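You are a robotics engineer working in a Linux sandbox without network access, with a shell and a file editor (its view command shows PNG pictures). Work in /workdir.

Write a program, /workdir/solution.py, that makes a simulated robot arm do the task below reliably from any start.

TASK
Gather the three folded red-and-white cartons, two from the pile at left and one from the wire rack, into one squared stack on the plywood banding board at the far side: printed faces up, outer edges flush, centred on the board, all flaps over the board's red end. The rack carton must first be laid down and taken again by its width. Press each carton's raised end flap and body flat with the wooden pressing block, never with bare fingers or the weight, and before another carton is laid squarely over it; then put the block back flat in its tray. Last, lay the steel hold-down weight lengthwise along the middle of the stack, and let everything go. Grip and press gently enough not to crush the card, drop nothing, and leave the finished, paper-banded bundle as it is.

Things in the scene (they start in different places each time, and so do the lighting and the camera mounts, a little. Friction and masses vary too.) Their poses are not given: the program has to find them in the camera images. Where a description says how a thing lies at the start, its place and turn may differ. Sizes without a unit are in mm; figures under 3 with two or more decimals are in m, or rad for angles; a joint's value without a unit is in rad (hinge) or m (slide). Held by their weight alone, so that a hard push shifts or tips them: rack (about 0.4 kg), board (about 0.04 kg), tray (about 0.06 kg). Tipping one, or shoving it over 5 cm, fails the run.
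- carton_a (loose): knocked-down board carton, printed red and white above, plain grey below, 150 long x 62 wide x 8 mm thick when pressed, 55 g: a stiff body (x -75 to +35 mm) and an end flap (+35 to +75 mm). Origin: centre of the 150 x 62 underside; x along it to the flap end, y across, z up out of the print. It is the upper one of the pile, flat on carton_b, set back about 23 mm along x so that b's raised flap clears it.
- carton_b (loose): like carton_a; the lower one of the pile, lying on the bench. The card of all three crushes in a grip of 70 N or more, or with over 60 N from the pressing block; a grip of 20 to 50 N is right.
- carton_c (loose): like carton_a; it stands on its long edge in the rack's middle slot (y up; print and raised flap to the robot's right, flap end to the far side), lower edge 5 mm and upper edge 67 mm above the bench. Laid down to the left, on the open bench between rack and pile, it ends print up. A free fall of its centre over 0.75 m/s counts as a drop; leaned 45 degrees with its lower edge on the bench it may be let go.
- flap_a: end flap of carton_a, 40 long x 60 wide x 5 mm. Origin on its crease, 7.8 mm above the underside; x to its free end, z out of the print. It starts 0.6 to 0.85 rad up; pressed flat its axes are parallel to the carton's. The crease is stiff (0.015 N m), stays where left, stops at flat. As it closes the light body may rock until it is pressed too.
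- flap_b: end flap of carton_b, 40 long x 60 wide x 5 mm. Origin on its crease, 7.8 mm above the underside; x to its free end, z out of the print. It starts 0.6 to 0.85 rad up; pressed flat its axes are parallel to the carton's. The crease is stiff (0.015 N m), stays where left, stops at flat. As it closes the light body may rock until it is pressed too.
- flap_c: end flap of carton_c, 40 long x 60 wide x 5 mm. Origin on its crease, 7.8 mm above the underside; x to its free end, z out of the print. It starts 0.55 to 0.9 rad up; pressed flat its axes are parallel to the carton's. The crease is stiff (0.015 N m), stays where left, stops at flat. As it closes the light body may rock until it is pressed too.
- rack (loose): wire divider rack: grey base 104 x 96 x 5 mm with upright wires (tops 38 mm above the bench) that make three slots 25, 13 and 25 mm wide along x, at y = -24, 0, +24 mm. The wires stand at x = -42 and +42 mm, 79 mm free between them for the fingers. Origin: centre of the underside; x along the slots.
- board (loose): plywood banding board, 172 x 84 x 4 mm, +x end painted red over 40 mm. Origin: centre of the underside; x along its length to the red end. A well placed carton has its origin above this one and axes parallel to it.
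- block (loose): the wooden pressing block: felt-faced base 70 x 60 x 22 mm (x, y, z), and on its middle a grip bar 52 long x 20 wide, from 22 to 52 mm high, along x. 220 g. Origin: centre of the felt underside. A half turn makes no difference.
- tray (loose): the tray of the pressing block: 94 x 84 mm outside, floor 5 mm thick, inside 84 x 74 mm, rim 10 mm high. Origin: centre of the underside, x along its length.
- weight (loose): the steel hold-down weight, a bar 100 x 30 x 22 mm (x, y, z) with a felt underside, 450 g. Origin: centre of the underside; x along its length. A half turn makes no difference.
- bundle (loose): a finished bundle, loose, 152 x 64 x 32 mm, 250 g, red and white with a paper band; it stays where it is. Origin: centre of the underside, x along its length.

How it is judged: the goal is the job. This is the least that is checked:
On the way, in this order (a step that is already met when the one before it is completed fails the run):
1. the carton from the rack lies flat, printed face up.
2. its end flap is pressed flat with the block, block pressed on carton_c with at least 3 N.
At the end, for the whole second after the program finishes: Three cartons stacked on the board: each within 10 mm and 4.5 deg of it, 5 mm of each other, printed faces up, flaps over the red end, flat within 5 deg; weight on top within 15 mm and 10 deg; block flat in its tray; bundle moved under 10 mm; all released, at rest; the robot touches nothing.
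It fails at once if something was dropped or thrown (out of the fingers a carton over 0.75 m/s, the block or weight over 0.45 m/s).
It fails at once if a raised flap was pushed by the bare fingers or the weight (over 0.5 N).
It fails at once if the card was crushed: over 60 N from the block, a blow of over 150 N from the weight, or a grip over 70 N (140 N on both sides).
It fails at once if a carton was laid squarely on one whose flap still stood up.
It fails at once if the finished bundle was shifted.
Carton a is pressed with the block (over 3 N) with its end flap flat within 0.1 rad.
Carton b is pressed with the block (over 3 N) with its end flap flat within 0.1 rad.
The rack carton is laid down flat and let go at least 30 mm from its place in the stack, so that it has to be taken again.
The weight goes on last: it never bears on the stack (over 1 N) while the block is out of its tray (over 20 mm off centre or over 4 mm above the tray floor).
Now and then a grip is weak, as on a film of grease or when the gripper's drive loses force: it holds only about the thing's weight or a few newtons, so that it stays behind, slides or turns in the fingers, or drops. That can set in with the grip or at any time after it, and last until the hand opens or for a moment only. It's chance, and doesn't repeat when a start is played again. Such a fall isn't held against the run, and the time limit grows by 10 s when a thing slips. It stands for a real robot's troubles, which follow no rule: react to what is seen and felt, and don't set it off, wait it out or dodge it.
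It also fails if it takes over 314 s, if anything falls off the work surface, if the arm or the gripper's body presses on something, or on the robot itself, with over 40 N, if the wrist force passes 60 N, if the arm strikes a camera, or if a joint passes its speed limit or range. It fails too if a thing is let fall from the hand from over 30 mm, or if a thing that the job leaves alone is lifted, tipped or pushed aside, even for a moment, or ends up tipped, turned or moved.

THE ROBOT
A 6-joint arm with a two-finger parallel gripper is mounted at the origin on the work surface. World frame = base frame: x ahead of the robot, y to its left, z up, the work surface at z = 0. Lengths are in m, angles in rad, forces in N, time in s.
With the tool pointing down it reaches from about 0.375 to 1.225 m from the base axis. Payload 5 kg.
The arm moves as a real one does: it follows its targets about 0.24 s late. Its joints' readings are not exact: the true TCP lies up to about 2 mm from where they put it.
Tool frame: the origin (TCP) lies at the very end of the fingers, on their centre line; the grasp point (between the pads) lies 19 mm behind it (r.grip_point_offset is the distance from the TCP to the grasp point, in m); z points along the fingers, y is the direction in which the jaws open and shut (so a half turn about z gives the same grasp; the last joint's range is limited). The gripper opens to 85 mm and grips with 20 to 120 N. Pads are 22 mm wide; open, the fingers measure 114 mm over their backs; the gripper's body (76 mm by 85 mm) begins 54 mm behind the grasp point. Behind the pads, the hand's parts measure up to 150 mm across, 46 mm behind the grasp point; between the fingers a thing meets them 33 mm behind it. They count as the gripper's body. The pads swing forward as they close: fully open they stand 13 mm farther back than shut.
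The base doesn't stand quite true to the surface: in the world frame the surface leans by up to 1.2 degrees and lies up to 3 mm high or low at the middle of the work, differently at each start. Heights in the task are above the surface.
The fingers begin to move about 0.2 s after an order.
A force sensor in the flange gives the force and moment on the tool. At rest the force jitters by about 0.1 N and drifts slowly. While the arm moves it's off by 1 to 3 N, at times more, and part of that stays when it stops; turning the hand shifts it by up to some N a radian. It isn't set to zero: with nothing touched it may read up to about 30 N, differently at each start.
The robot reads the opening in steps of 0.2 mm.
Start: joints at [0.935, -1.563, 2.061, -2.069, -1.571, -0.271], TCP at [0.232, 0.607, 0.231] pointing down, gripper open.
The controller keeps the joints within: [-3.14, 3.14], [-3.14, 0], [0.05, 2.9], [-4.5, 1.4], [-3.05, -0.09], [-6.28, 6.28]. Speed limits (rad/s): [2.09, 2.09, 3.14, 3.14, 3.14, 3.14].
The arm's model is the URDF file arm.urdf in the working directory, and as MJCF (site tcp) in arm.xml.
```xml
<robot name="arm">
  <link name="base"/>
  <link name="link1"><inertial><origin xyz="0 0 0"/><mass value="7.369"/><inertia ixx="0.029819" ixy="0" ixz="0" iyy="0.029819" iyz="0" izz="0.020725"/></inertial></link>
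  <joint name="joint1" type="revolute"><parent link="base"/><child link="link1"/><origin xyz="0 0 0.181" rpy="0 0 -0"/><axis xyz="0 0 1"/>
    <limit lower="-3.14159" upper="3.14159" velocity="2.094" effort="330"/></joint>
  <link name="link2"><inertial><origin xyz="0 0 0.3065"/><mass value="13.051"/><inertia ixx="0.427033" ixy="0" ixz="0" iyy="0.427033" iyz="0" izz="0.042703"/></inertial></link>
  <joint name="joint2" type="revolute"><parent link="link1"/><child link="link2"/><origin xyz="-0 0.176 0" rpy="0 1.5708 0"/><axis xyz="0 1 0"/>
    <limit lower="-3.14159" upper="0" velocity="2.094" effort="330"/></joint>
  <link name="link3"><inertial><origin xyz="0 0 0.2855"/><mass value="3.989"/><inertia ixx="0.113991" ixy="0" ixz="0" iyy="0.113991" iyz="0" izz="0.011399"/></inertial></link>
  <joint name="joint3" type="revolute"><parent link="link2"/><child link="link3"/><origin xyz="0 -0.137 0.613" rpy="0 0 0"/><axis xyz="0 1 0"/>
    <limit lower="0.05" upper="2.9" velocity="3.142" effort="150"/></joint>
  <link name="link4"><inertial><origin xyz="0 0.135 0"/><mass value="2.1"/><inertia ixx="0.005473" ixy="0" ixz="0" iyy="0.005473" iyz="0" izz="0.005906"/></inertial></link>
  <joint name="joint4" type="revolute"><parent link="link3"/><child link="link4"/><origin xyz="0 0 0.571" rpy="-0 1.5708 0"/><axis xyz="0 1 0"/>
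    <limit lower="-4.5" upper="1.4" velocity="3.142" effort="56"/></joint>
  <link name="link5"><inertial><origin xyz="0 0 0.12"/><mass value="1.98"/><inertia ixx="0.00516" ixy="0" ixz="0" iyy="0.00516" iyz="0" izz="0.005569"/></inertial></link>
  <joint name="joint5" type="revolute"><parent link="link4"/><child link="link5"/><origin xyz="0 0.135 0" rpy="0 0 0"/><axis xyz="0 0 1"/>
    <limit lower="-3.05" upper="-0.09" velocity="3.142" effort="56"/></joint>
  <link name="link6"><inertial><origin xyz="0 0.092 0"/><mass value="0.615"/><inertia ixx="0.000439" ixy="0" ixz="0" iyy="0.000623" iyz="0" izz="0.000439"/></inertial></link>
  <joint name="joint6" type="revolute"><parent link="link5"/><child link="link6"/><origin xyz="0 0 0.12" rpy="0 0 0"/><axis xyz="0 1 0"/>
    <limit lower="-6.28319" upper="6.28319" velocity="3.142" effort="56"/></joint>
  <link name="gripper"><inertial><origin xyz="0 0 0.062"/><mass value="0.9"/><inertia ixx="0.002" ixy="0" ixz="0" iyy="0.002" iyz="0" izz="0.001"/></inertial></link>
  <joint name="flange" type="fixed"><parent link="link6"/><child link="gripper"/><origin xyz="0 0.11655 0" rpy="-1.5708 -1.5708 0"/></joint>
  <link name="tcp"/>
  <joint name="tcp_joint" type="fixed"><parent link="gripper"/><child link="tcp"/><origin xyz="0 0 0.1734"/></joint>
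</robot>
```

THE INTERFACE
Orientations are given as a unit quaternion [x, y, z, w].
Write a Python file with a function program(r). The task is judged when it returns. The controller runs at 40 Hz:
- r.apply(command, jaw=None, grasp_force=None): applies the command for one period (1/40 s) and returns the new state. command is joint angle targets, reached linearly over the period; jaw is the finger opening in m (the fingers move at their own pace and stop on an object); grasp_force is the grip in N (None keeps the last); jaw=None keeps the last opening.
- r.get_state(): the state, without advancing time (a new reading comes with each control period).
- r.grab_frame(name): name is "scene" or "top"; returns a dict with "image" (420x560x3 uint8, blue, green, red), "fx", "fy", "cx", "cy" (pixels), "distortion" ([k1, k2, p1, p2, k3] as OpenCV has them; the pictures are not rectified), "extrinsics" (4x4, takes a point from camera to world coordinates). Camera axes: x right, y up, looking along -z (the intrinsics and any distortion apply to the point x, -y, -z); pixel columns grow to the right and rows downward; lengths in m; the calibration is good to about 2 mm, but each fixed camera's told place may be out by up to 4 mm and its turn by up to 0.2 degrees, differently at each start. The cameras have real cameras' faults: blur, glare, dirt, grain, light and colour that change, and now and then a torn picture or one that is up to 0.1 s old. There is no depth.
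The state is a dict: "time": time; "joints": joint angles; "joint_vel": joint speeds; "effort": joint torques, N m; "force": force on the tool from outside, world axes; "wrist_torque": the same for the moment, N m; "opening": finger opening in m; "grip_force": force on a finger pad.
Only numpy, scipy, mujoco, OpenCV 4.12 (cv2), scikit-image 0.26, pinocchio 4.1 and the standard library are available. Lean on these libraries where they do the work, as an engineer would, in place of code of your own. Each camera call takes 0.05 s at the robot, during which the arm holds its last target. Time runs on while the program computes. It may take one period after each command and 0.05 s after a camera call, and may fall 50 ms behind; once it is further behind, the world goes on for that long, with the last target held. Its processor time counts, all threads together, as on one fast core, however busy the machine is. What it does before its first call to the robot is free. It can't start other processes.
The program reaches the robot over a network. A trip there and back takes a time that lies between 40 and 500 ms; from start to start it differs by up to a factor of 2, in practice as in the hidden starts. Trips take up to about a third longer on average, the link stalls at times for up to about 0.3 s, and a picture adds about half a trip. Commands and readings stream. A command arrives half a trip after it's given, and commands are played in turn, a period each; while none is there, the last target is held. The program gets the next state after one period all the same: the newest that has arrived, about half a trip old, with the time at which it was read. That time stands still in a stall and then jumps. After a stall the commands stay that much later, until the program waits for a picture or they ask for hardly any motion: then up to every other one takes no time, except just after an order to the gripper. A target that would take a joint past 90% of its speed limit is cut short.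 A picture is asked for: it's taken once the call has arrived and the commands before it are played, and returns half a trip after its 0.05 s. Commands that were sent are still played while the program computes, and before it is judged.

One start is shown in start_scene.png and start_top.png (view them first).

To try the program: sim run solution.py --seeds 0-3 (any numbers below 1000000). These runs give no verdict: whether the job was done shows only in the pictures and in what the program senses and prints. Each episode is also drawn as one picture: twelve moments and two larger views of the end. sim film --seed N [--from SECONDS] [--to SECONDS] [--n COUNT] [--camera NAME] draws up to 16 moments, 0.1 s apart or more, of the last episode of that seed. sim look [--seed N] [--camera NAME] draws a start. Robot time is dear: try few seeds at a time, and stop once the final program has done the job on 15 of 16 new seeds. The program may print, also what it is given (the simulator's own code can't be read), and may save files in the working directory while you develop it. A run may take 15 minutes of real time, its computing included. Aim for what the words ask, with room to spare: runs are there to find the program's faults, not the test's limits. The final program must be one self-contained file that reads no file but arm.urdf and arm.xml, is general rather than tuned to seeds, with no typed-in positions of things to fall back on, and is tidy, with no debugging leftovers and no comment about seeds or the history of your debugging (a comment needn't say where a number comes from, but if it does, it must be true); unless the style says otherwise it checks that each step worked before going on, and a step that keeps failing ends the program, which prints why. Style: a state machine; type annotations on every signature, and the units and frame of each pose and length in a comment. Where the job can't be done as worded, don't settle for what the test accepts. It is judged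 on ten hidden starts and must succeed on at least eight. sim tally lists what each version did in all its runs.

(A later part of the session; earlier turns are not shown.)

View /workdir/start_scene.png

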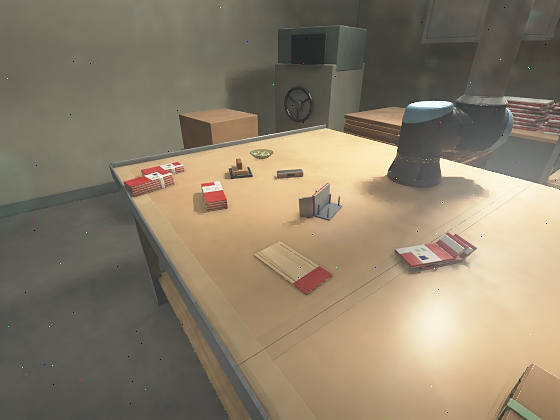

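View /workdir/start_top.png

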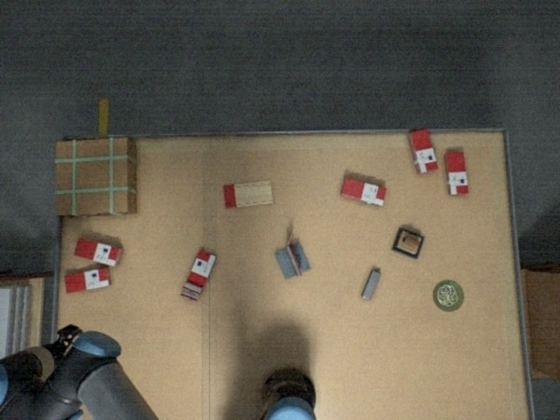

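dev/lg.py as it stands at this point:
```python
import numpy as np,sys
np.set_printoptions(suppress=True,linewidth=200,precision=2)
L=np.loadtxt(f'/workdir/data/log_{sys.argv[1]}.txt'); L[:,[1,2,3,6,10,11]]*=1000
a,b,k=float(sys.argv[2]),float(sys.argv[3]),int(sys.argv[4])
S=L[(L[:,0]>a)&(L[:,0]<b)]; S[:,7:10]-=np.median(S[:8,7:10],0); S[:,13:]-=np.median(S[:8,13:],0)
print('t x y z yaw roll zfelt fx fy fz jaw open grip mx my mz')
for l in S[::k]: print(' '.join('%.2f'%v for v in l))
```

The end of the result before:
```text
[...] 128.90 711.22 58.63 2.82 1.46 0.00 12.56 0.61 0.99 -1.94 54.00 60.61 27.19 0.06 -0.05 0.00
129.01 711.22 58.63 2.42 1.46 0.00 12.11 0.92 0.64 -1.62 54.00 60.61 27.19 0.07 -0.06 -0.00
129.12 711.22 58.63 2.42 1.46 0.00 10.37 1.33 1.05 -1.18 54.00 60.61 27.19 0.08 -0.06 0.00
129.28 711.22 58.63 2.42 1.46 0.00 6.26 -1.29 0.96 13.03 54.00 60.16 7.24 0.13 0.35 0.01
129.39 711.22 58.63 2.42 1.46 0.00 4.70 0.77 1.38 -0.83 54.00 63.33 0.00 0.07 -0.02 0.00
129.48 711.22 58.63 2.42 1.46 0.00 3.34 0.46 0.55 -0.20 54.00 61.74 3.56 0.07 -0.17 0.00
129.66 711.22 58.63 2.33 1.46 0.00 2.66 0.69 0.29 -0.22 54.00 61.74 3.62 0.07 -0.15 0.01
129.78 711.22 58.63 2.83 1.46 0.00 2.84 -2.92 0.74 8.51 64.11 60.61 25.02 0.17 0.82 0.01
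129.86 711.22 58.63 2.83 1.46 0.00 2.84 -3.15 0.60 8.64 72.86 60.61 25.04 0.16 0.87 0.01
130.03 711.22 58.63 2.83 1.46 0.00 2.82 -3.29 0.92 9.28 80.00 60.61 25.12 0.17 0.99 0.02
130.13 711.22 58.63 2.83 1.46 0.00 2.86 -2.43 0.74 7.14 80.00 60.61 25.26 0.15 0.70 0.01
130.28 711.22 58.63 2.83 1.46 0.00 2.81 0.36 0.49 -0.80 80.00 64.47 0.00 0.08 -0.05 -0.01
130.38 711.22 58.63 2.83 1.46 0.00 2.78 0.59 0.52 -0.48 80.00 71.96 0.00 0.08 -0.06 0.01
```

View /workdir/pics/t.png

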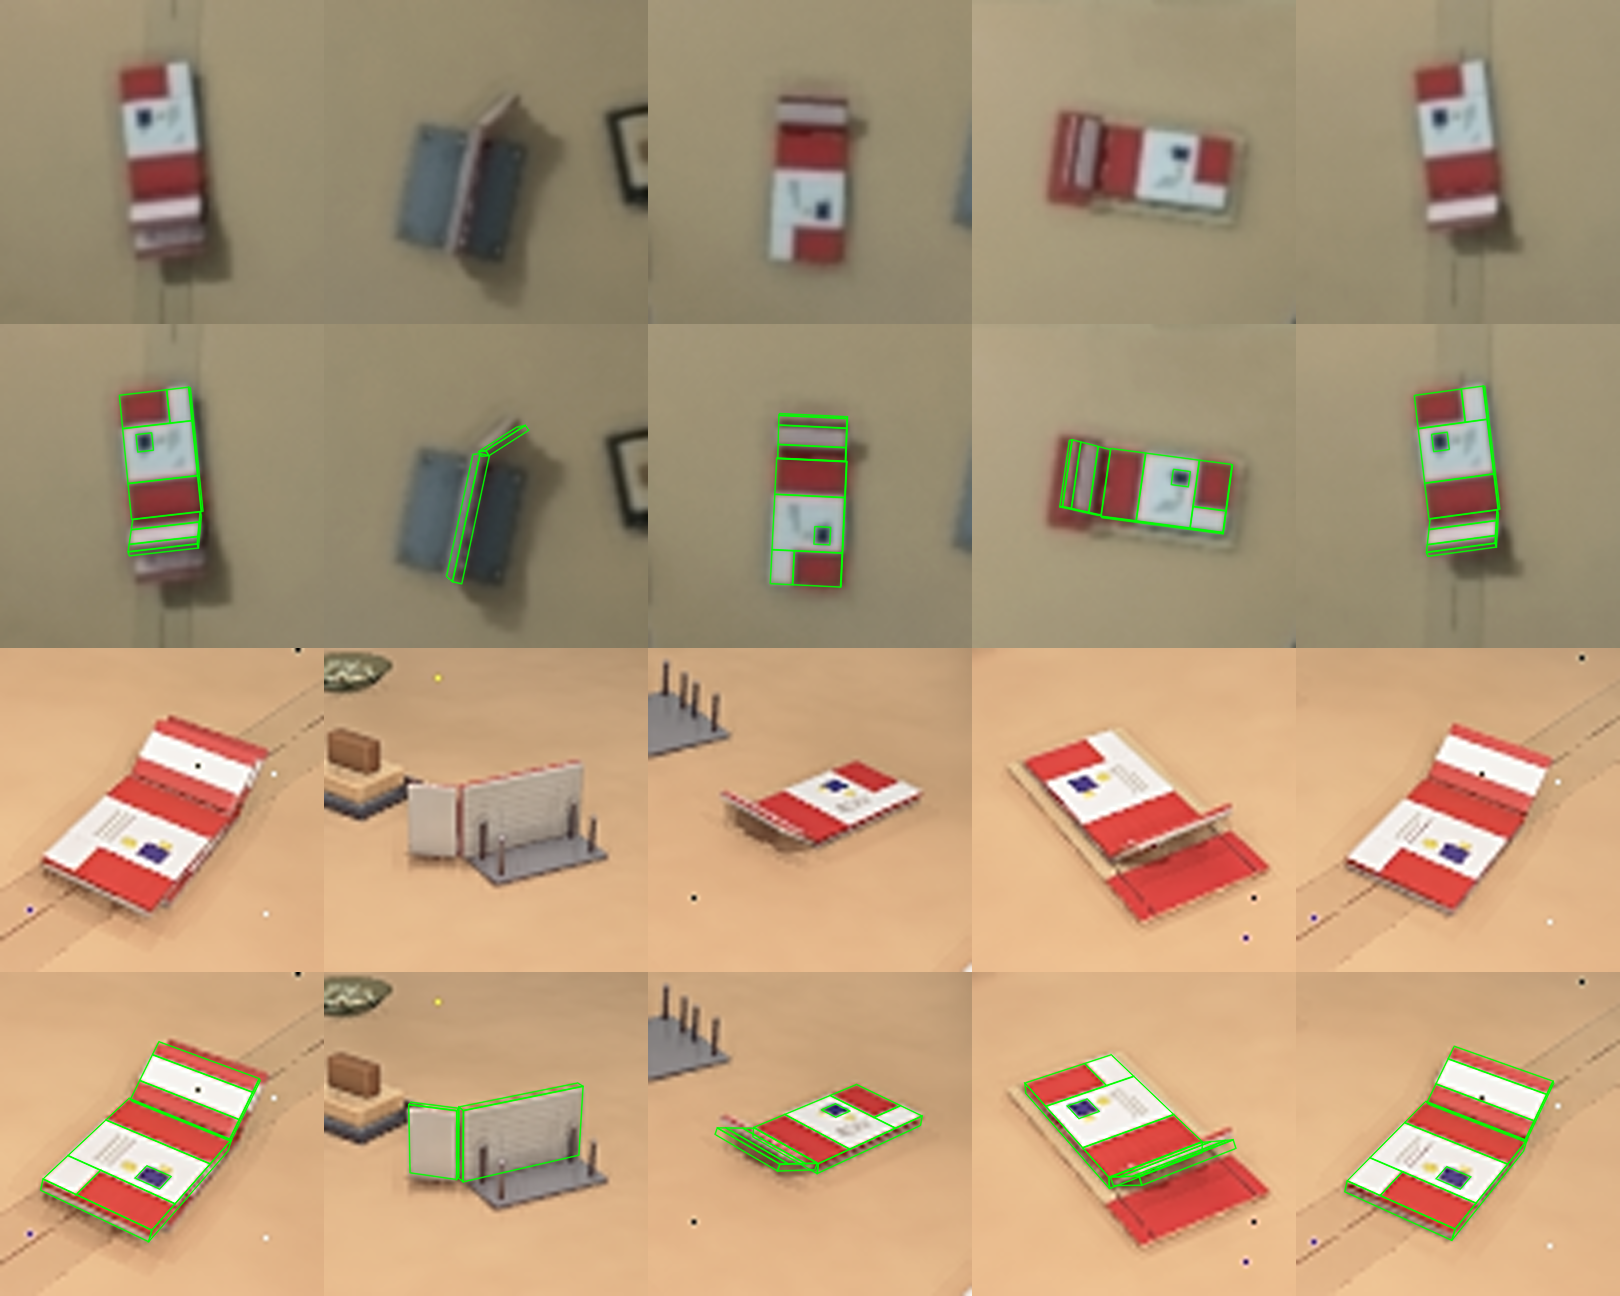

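```bash
cd /workdir/dev; python lg.py 3 128.9 129.9 1; python lg.py 3 68.5 72 6; python lg.py 3 151.5 155 6;  sim film --seed 3 --from 128.2 --to 130 --n 6
```

```text
t x y z yaw roll zfelt fx fy fz jaw open grip mx my mz
128.91 711.22 58.63 2.59 1.46 0.00 12.56 -0.04 0.03 0.12 54.00 60.61 27.19 0.00 0.01 0.00
128.93 711.22 58.63 2.47 1.46 0.00 12.53 -0.29 -0.29 -0.14 54.00 60.61 27.19 -0.00 0.01 0.00
128.96 711.22 58.63 2.42 1.46 0.00 12.45 -0.48 -0.03 0.03 54.00 60.61 27.19 -0.00 0.00 0.00
128.98 711.22 58.63 2.42 1.46 0.00 12.32 -0.19 0.39 0.19 54.00 60.61 27.19 0.00 -0.00 -0.01
129.01 711.22 58.63 2.42 1.46 0.00 12.11 0.04 -0.24 0.17 54.00 60.61 27.19 -0.00 -0.00 -0.00
129.04 711.22 58.63 2.42 1.46 0.00 11.72 0.33 0.10 -0.20 54.00 60.61 27.19 0.00 0.00 -0.00
129.07 711.22 58.63 2.42 1.46 0.00 11.34 0.38 -0.19 -0.02 54.00 60.61 27.19 -0.00 -0.00 0.00
129.09 711.22 58.63 2.42 1.46 0.00 10.89 0.46 0.19 -0.05 54.00 60.61 27.19 0.00 -0.00 -0.00
129.09 711.22 58.63 2.42 1.46 0.00 10.89 0.46 0.19 -0.05 54.00 60.61 27.19 0.00 -0.00 -0.00
129.12 711.22 58.63 2.42 1.46 0.00 10.37 0.45 0.17 0.61 54.00 60.61 27.19 0.00 -0.00 0.00
129.14 711.22 58.63 2.42 1.46 0.00 9.80 0.50 0.38 0.60 54.00 60.61 27.19 0.01 -0.01 -0.00
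129.19 711.22 58.63 2.42 1.46 0.00 8.54 0.38 0.11 1.00 54.00 61.74 5.50 0.00 -0.00 0.00
129.22 711.22 58.63 2.42 1.46 0.00 7.89 -0.25 -0.04 1.03 54.00 61.74 4.56 -0.01 -0.00 0.01
129.26 711.22 58.63 2.42 1.46 0.00 6.82 -0.25 -0.37 1.54 54.00 61.29 0.00 0.00 -0.01 -0.00
129.28 711.22 58.63 2.42 1.46 0.00 6.26 -2.17 0.08 14.81 54.00 60.16 7.24 0.06 0.40 0.01
129.31 711.22 58.63 2.42 1.46 0.00 6.03 0.12 0.23 14.31 54.00 60.38 5.93 0.09 0.34 0.01
129.33 711.22 58.63 2.42 1.46 0.00 5.77 -0.21 0.26 14.95 54.00 61.06 6.72 0.03 0.29 0.01
129.34 711.22 58.63 2.42 1.46 0.00 5.67 0.08 -0.31 13.56 54.00 61.74 6.01 0.03 0.25 0.01
129.37 711.22 58.63 2.42 1.46 0.00 5.30 0.45 0.47 2.63 54.00 63.33 0.00 -0.02 -0.11 0.01
129.39 711.22 58.63 2.42 1.46 0.00 4.70 -0.10 0.50 0.96 54.00 63.33 0.00 -0.00 0.03 0.00
129.43 711.22 58.63 2.42 1.46 0.00 3.88 -0.19 -0.36 1.06 54.00 61.74 3.30 -0.01 -0.10 0.00
129.46 711.22 58.63 2.42 1.46 0.00 3.57 0.20 0.11 1.48 54.00 61.74 3.51 -0.01 -0.11 0.00
129.47 711.22 58.63 2.42 1.46 0.00 3.41 0.02 -0.19 1.35 54.00 61.74 3.59 -0.01 -0.11 0.01
129.47 711.22 58.63 2.42 1.46 0.00 3.41 0.02 -0.19 1.35 54.00 61.74 3.59 -0.01 -0.11 0.01
129.48 711.22 58.63 2.42 1.46 0.00 3.34 -0.42 -0.33 1.58 54.00 61.74 3.56 -0.01 -0.11 0.00
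129.51 711.22 58.63 2.42 1.46 0.00 3.16 0.29 -0.39 1.49 54.00 61.74 3.60 -0.01 -0.11 0.01
129.53 711.22 58.63 2.42 1.46 0.00 3.03 0.06 -0.59 1.81 54.00 61.74 3.60 -0.00 -0.12 0.00
129.61 711.22 58.63 2.42 1.46 0.00 2.76 -0.33 -0.61 1.73 54.00 61.74 3.62 -0.01 -0.10 0.00
129.63 711.22 58.63 2.37 1.46 0.00 2.70 -0.67 -0.59 1.67 54.00 61.74 3.61 -0.01 -0.09 0.01
129.66 711.22 58.63 2.33 1.46 0.00 2.66 -0.19 -0.59 1.56 54.00 61.74 3.62 -0.01 -0.09 0.01
129.67 711.22 58.63 2.28 1.46 0.00 2.64 -0.10 -0.31 1.43 54.00 61.74 3.62 -0.01 -0.09 0.01
129.69 711.22 58.63 2.24 1.46 0.00 2.68 -3.59 0.11 11.40 54.00 60.61 25.36 0.05 0.82 0.01
129.72 711.22 58.63 2.83 1.46 0.00 2.82 -4.07 0.35 10.09 54.00 60.61 24.95 0.16 0.91 0.02
129.75 711.22 58.63 2.83 1.46 0.00 2.84 -3.58 0.17 10.05 62.36 60.61 25.03 0.09 0.85 0.02
129.78 711.22 58.63 2.83 1.46 0.00 2.84 -3.79 -0.14 10.29 64.11 60.61 25.02 0.09 0.87 0.01
129.79 711.22 58.63 2.83 1.46 0.00 2.84 -3.44 -0.08 10.28 65.86 60.61 25.02 0.08 0.87 0.02
129.82 711.22 58.63 2.83 1.46 0.00 2.84 -3.85 0.14 10.32 67.61 60.61 25.02 0.08 0.90 0.02
129.84 711.22 58.63 2.83 1.46 0.00 2.84 -4.22 -0.20 10.26 69.36 60.61 25.03 0.09 0.92 0.02
129.85 711.22 58.63 2.83 1.46 0.00 2.84 -3.63 0.27 10.27 71.11 60.61 25.04 0.08 0.92 0.02
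129.86 711.22 58.63 2.83 1.46 0.00 2.84 -4.03 -0.28 10.43 72.86 60.61 25.04 0.09 0.92 0.01
129.88 711.22 58.63 2.83 1.46 0.00 2.84 -4.16 0.28 10.30 74.61 60.61 25.05 0.08 0.94 0.02
t x y z yaw roll zfelt fx fy fz jaw open grip mx my mz
68.52 711.22 58.63 22.28 -1.68 0.00 43.36 0.18 -0.21 -0.17 54.00 60.61 27.20 -0.00 -0.01 -0.00
68.67 711.22 58.63 12.65 -1.68 0.00 42.71 0.22 0.11 -0.38 54.00 60.61 27.20 0.01 0.00 0.00
68.78 711.22 58.63 5.72 -1.68 0.00 40.67 0.37 0.12 0.95 54.00 60.61 27.20 0.01 0.01 -0.01
68.97 711.22 58.63 2.71 -1.68 0.00 33.49 -0.23 0.15 0.65 54.00 60.61 27.20 0.01 0.01 0.00
69.10 711.22 58.63 2.42 -1.68 0.00 25.83 1.13 -1.14 1.41 54.00 60.61 27.20 0.01 0.01 0.00
69.27 711.22 58.63 2.42 -1.68 0.00 15.71 1.13 -0.06 1.11 54.00 60.61 27.20 0.00 0.01 0.01
69.42 711.22 58.63 2.42 -1.68 0.00 8.47 0.96 0.07 1.25 54.00 60.61 27.20 0.01 0.02 0.00
69.54 711.22 58.63 2.42 -1.68 0.00 4.87 0.17 -0.49 0.21 54.00 60.61 27.20 0.01 0.01 0.00
69.72 711.22 58.63 2.42 -1.68 0.00 2.92 0.69 -0.00 0.60 54.00 60.61 27.20 0.01 0.01 0.00
69.88 711.22 58.63 2.15 -1.68 0.00 2.53 0.53 -0.01 0.77 54.00 60.61 27.20 0.01 0.01 0.01
70.01 711.22 58.63 1.88 -1.68 0.00 2.43 0.80 0.17 0.68 54.00 60.61 27.20 0.01 0.01 0.01
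70.17 711.22 58.63 1.79 -1.68 0.00 2.37 0.76 -0.32 0.64 54.00 60.61 27.20 0.01 0.01 0.01
70.30 711.22 58.63 1.65 -1.68 0.00 2.22 0.46 -0.58 0.78 54.00 60.61 27.20 0.01 0.01 0.01
70.45 711.22 58.63 1.41 -1.68 0.00 1.99 0.12 -0.52 1.08 54.00 60.61 27.20 0.00 0.01 0.00
70.62 711.22 58.63 1.23 -1.68 0.00 1.81 0.68 -0.09 0.67 54.00 60.61 27.20 0.01 0.01 0.01
70.77 711.22 58.63 1.09 -1.68 0.00 1.67 0.61 -0.47 1.21 54.00 60.61 27.20 0.01 0.01 0.00
70.90 711.22 58.63 0.92 -1.68 0.00 1.50 0.50 -0.03 0.62 54.00 60.61 27.20 0.01 0.02 0.00
71.05 711.22 58.63 0.74 -1.68 0.00 1.31 0.68 -0.25 0.95 54.00 60.61 27.22 0.02 0.02 0.00
71.20 711.22 58.63 0.59 -1.68 0.00 1.19 -0.46 0.01 3.35 54.00 60.61 27.42 0.05 0.33 -0.00
71.36 711.22 58.63 1.33 -1.68 0.00 1.14 -1.49 -0.21 5.79 65.86 60.61 27.67 0.07 0.60 0.02
71.53 711.22 58.63 1.33 -1.68 0.00 1.09 -2.86 -0.12 8.98 76.36 60.61 27.97 0.10 0.94 0.02
71.67 711.22 58.63 1.33 -1.68 0.00 1.10 -1.83 -0.21 7.80 80.00 60.61 27.84 0.09 0.69 0.02
71.79 711.22 58.63 1.33 -1.68 0.00 1.21 0.58 -0.55 0.47 80.00 61.74 3.20 0.01 0.02 -0.00
71.79 711.22 58.63 1.33 -1.68 0.00 1.21 0.58 -0.55 0.47 80.00 61.74 3.20 0.01 0.02 -0.00
t x y z yaw roll zfelt fx fy fz jaw open grip mx my mz
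151.53 711.31 58.83 20.92 -1.68 0.00 21.02 0.50 -1.06 -0.47 54.00 60.61 27.20 0.01 0.00 -0.00
151.67 711.37 58.77 20.73 -1.68 0.00 20.97 -0.10 0.72 0.57 54.00 60.61 27.20 0.00 -0.01 0.00
151.82 711.37 58.77 17.71 -1.68 0.00 20.94 -0.73 0.18 0.55 54.00 60.61 27.20 -0.01 -0.00 -0.00
151.96 711.37 58.77 12.81 -1.68 0.00 20.91 0.48 -1.09 0.43 54.00 60.61 27.20 0.00 0.01 0.00
152.08 711.37 58.77 10.47 -1.68 0.00 20.89 -0.41 -0.93 -0.15 54.00 60.61 27.20 0.01 0.02 -0.00
152.26 711.37 58.77 10.42 -1.68 0.00 20.38 -0.83 -0.38 -0.70 54.00 60.61 27.20 0.04 0.04 0.00
152.43 711.37 58.77 10.42 -1.68 0.00 17.21 -0.31 -0.29 -0.07 54.00 60.61 27.20 0.05 0.05 0.00
152.57 711.37 58.77 10.42 -1.68 0.00 13.62 -0.70 -0.96 -0.23 54.00 60.61 27.20 0.04 0.05 0.01
152.72 711.37 58.77 10.42 -1.68 0.00 11.46 -0.29 -0.53 -0.08 54.00 60.61 27.20 0.05 0.05 0.01
152.88 711.37 58.77 10.28 -1.68 0.00 10.64 -0.29 -0.29 -0.40 54.00 60.61 27.20 0.05 0.06 0.01
152.98 711.37 58.77 10.01 -1.68 0.00 10.49 -0.45 -0.58 -0.17 54.00 60.61 27.20 0.05 0.05 -0.00
153.18 711.37 58.77 9.81 -1.68 0.00 10.40 -0.60 -0.29 -0.38 54.00 60.61 27.20 0.05 0.05 0.01
153.32 711.37 58.77 9.72 -1.68 0.00 10.30 -0.56 -0.21 -0.07 54.00 60.61 27.20 0.05 0.06 0.01
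153.43 711.37 58.77 9.58 -1.68 0.00 10.15 -0.12 -0.27 -0.21 54.00 60.61 27.20 0.06 0.05 0.01
153.62 711.37 58.77 9.33 -1.68 0.00 9.89 -0.48 -0.39 0.23 54.00 60.61 27.20 0.05 0.05 0.01
153.78 711.37 58.77 9.15 -1.68 0.00 9.73 -0.44 -0.66 0.23 54.00 60.61 27.20 0.05 0.05 0.00
153.91 711.37 58.77 9.02 -1.68 0.00 9.60 -0.68 -0.44 0.14 54.00 60.61 27.20 0.04 0.05 0.00
154.07 711.37 58.77 8.84 -1.68 0.00 9.39 -0.73 -0.48 0.17 54.00 60.61 27.21 0.05 0.06 -0.00
154.21 711.37 58.77 8.66 -1.68 0.00 9.23 -0.18 -0.33 0.32 54.00 60.61 27.23 0.07 0.07 -0.00
154.35 711.37 58.77 9.29 -1.68 0.00 9.13 -1.71 -0.20 3.47 54.00 60.61 27.49 0.11 0.49 0.00
154.52 711.37 58.77 9.29 -1.68 0.00 9.08 -2.81 -0.34 6.82 71.11 60.61 27.77 0.13 0.80 0.02
154.68 711.37 58.77 9.29 -1.68 0.00 9.03 -3.71 -0.17 9.12 80.00 60.61 28.03 0.17 1.09 0.01
154.81 711.37 58.77 9.29 -1.68 0.00 9.12 -0.77 -0.47 3.62 80.00 60.61 27.50 0.09 0.19 0.02
154.98 711.37 58.77 9.29 -1.68 0.00 9.18 -0.33 -0.11 0.93 80.00 68.55 0.00 0.04 0.05 0.00
picture: /workdir/dev/pics/part_0_3.png
```

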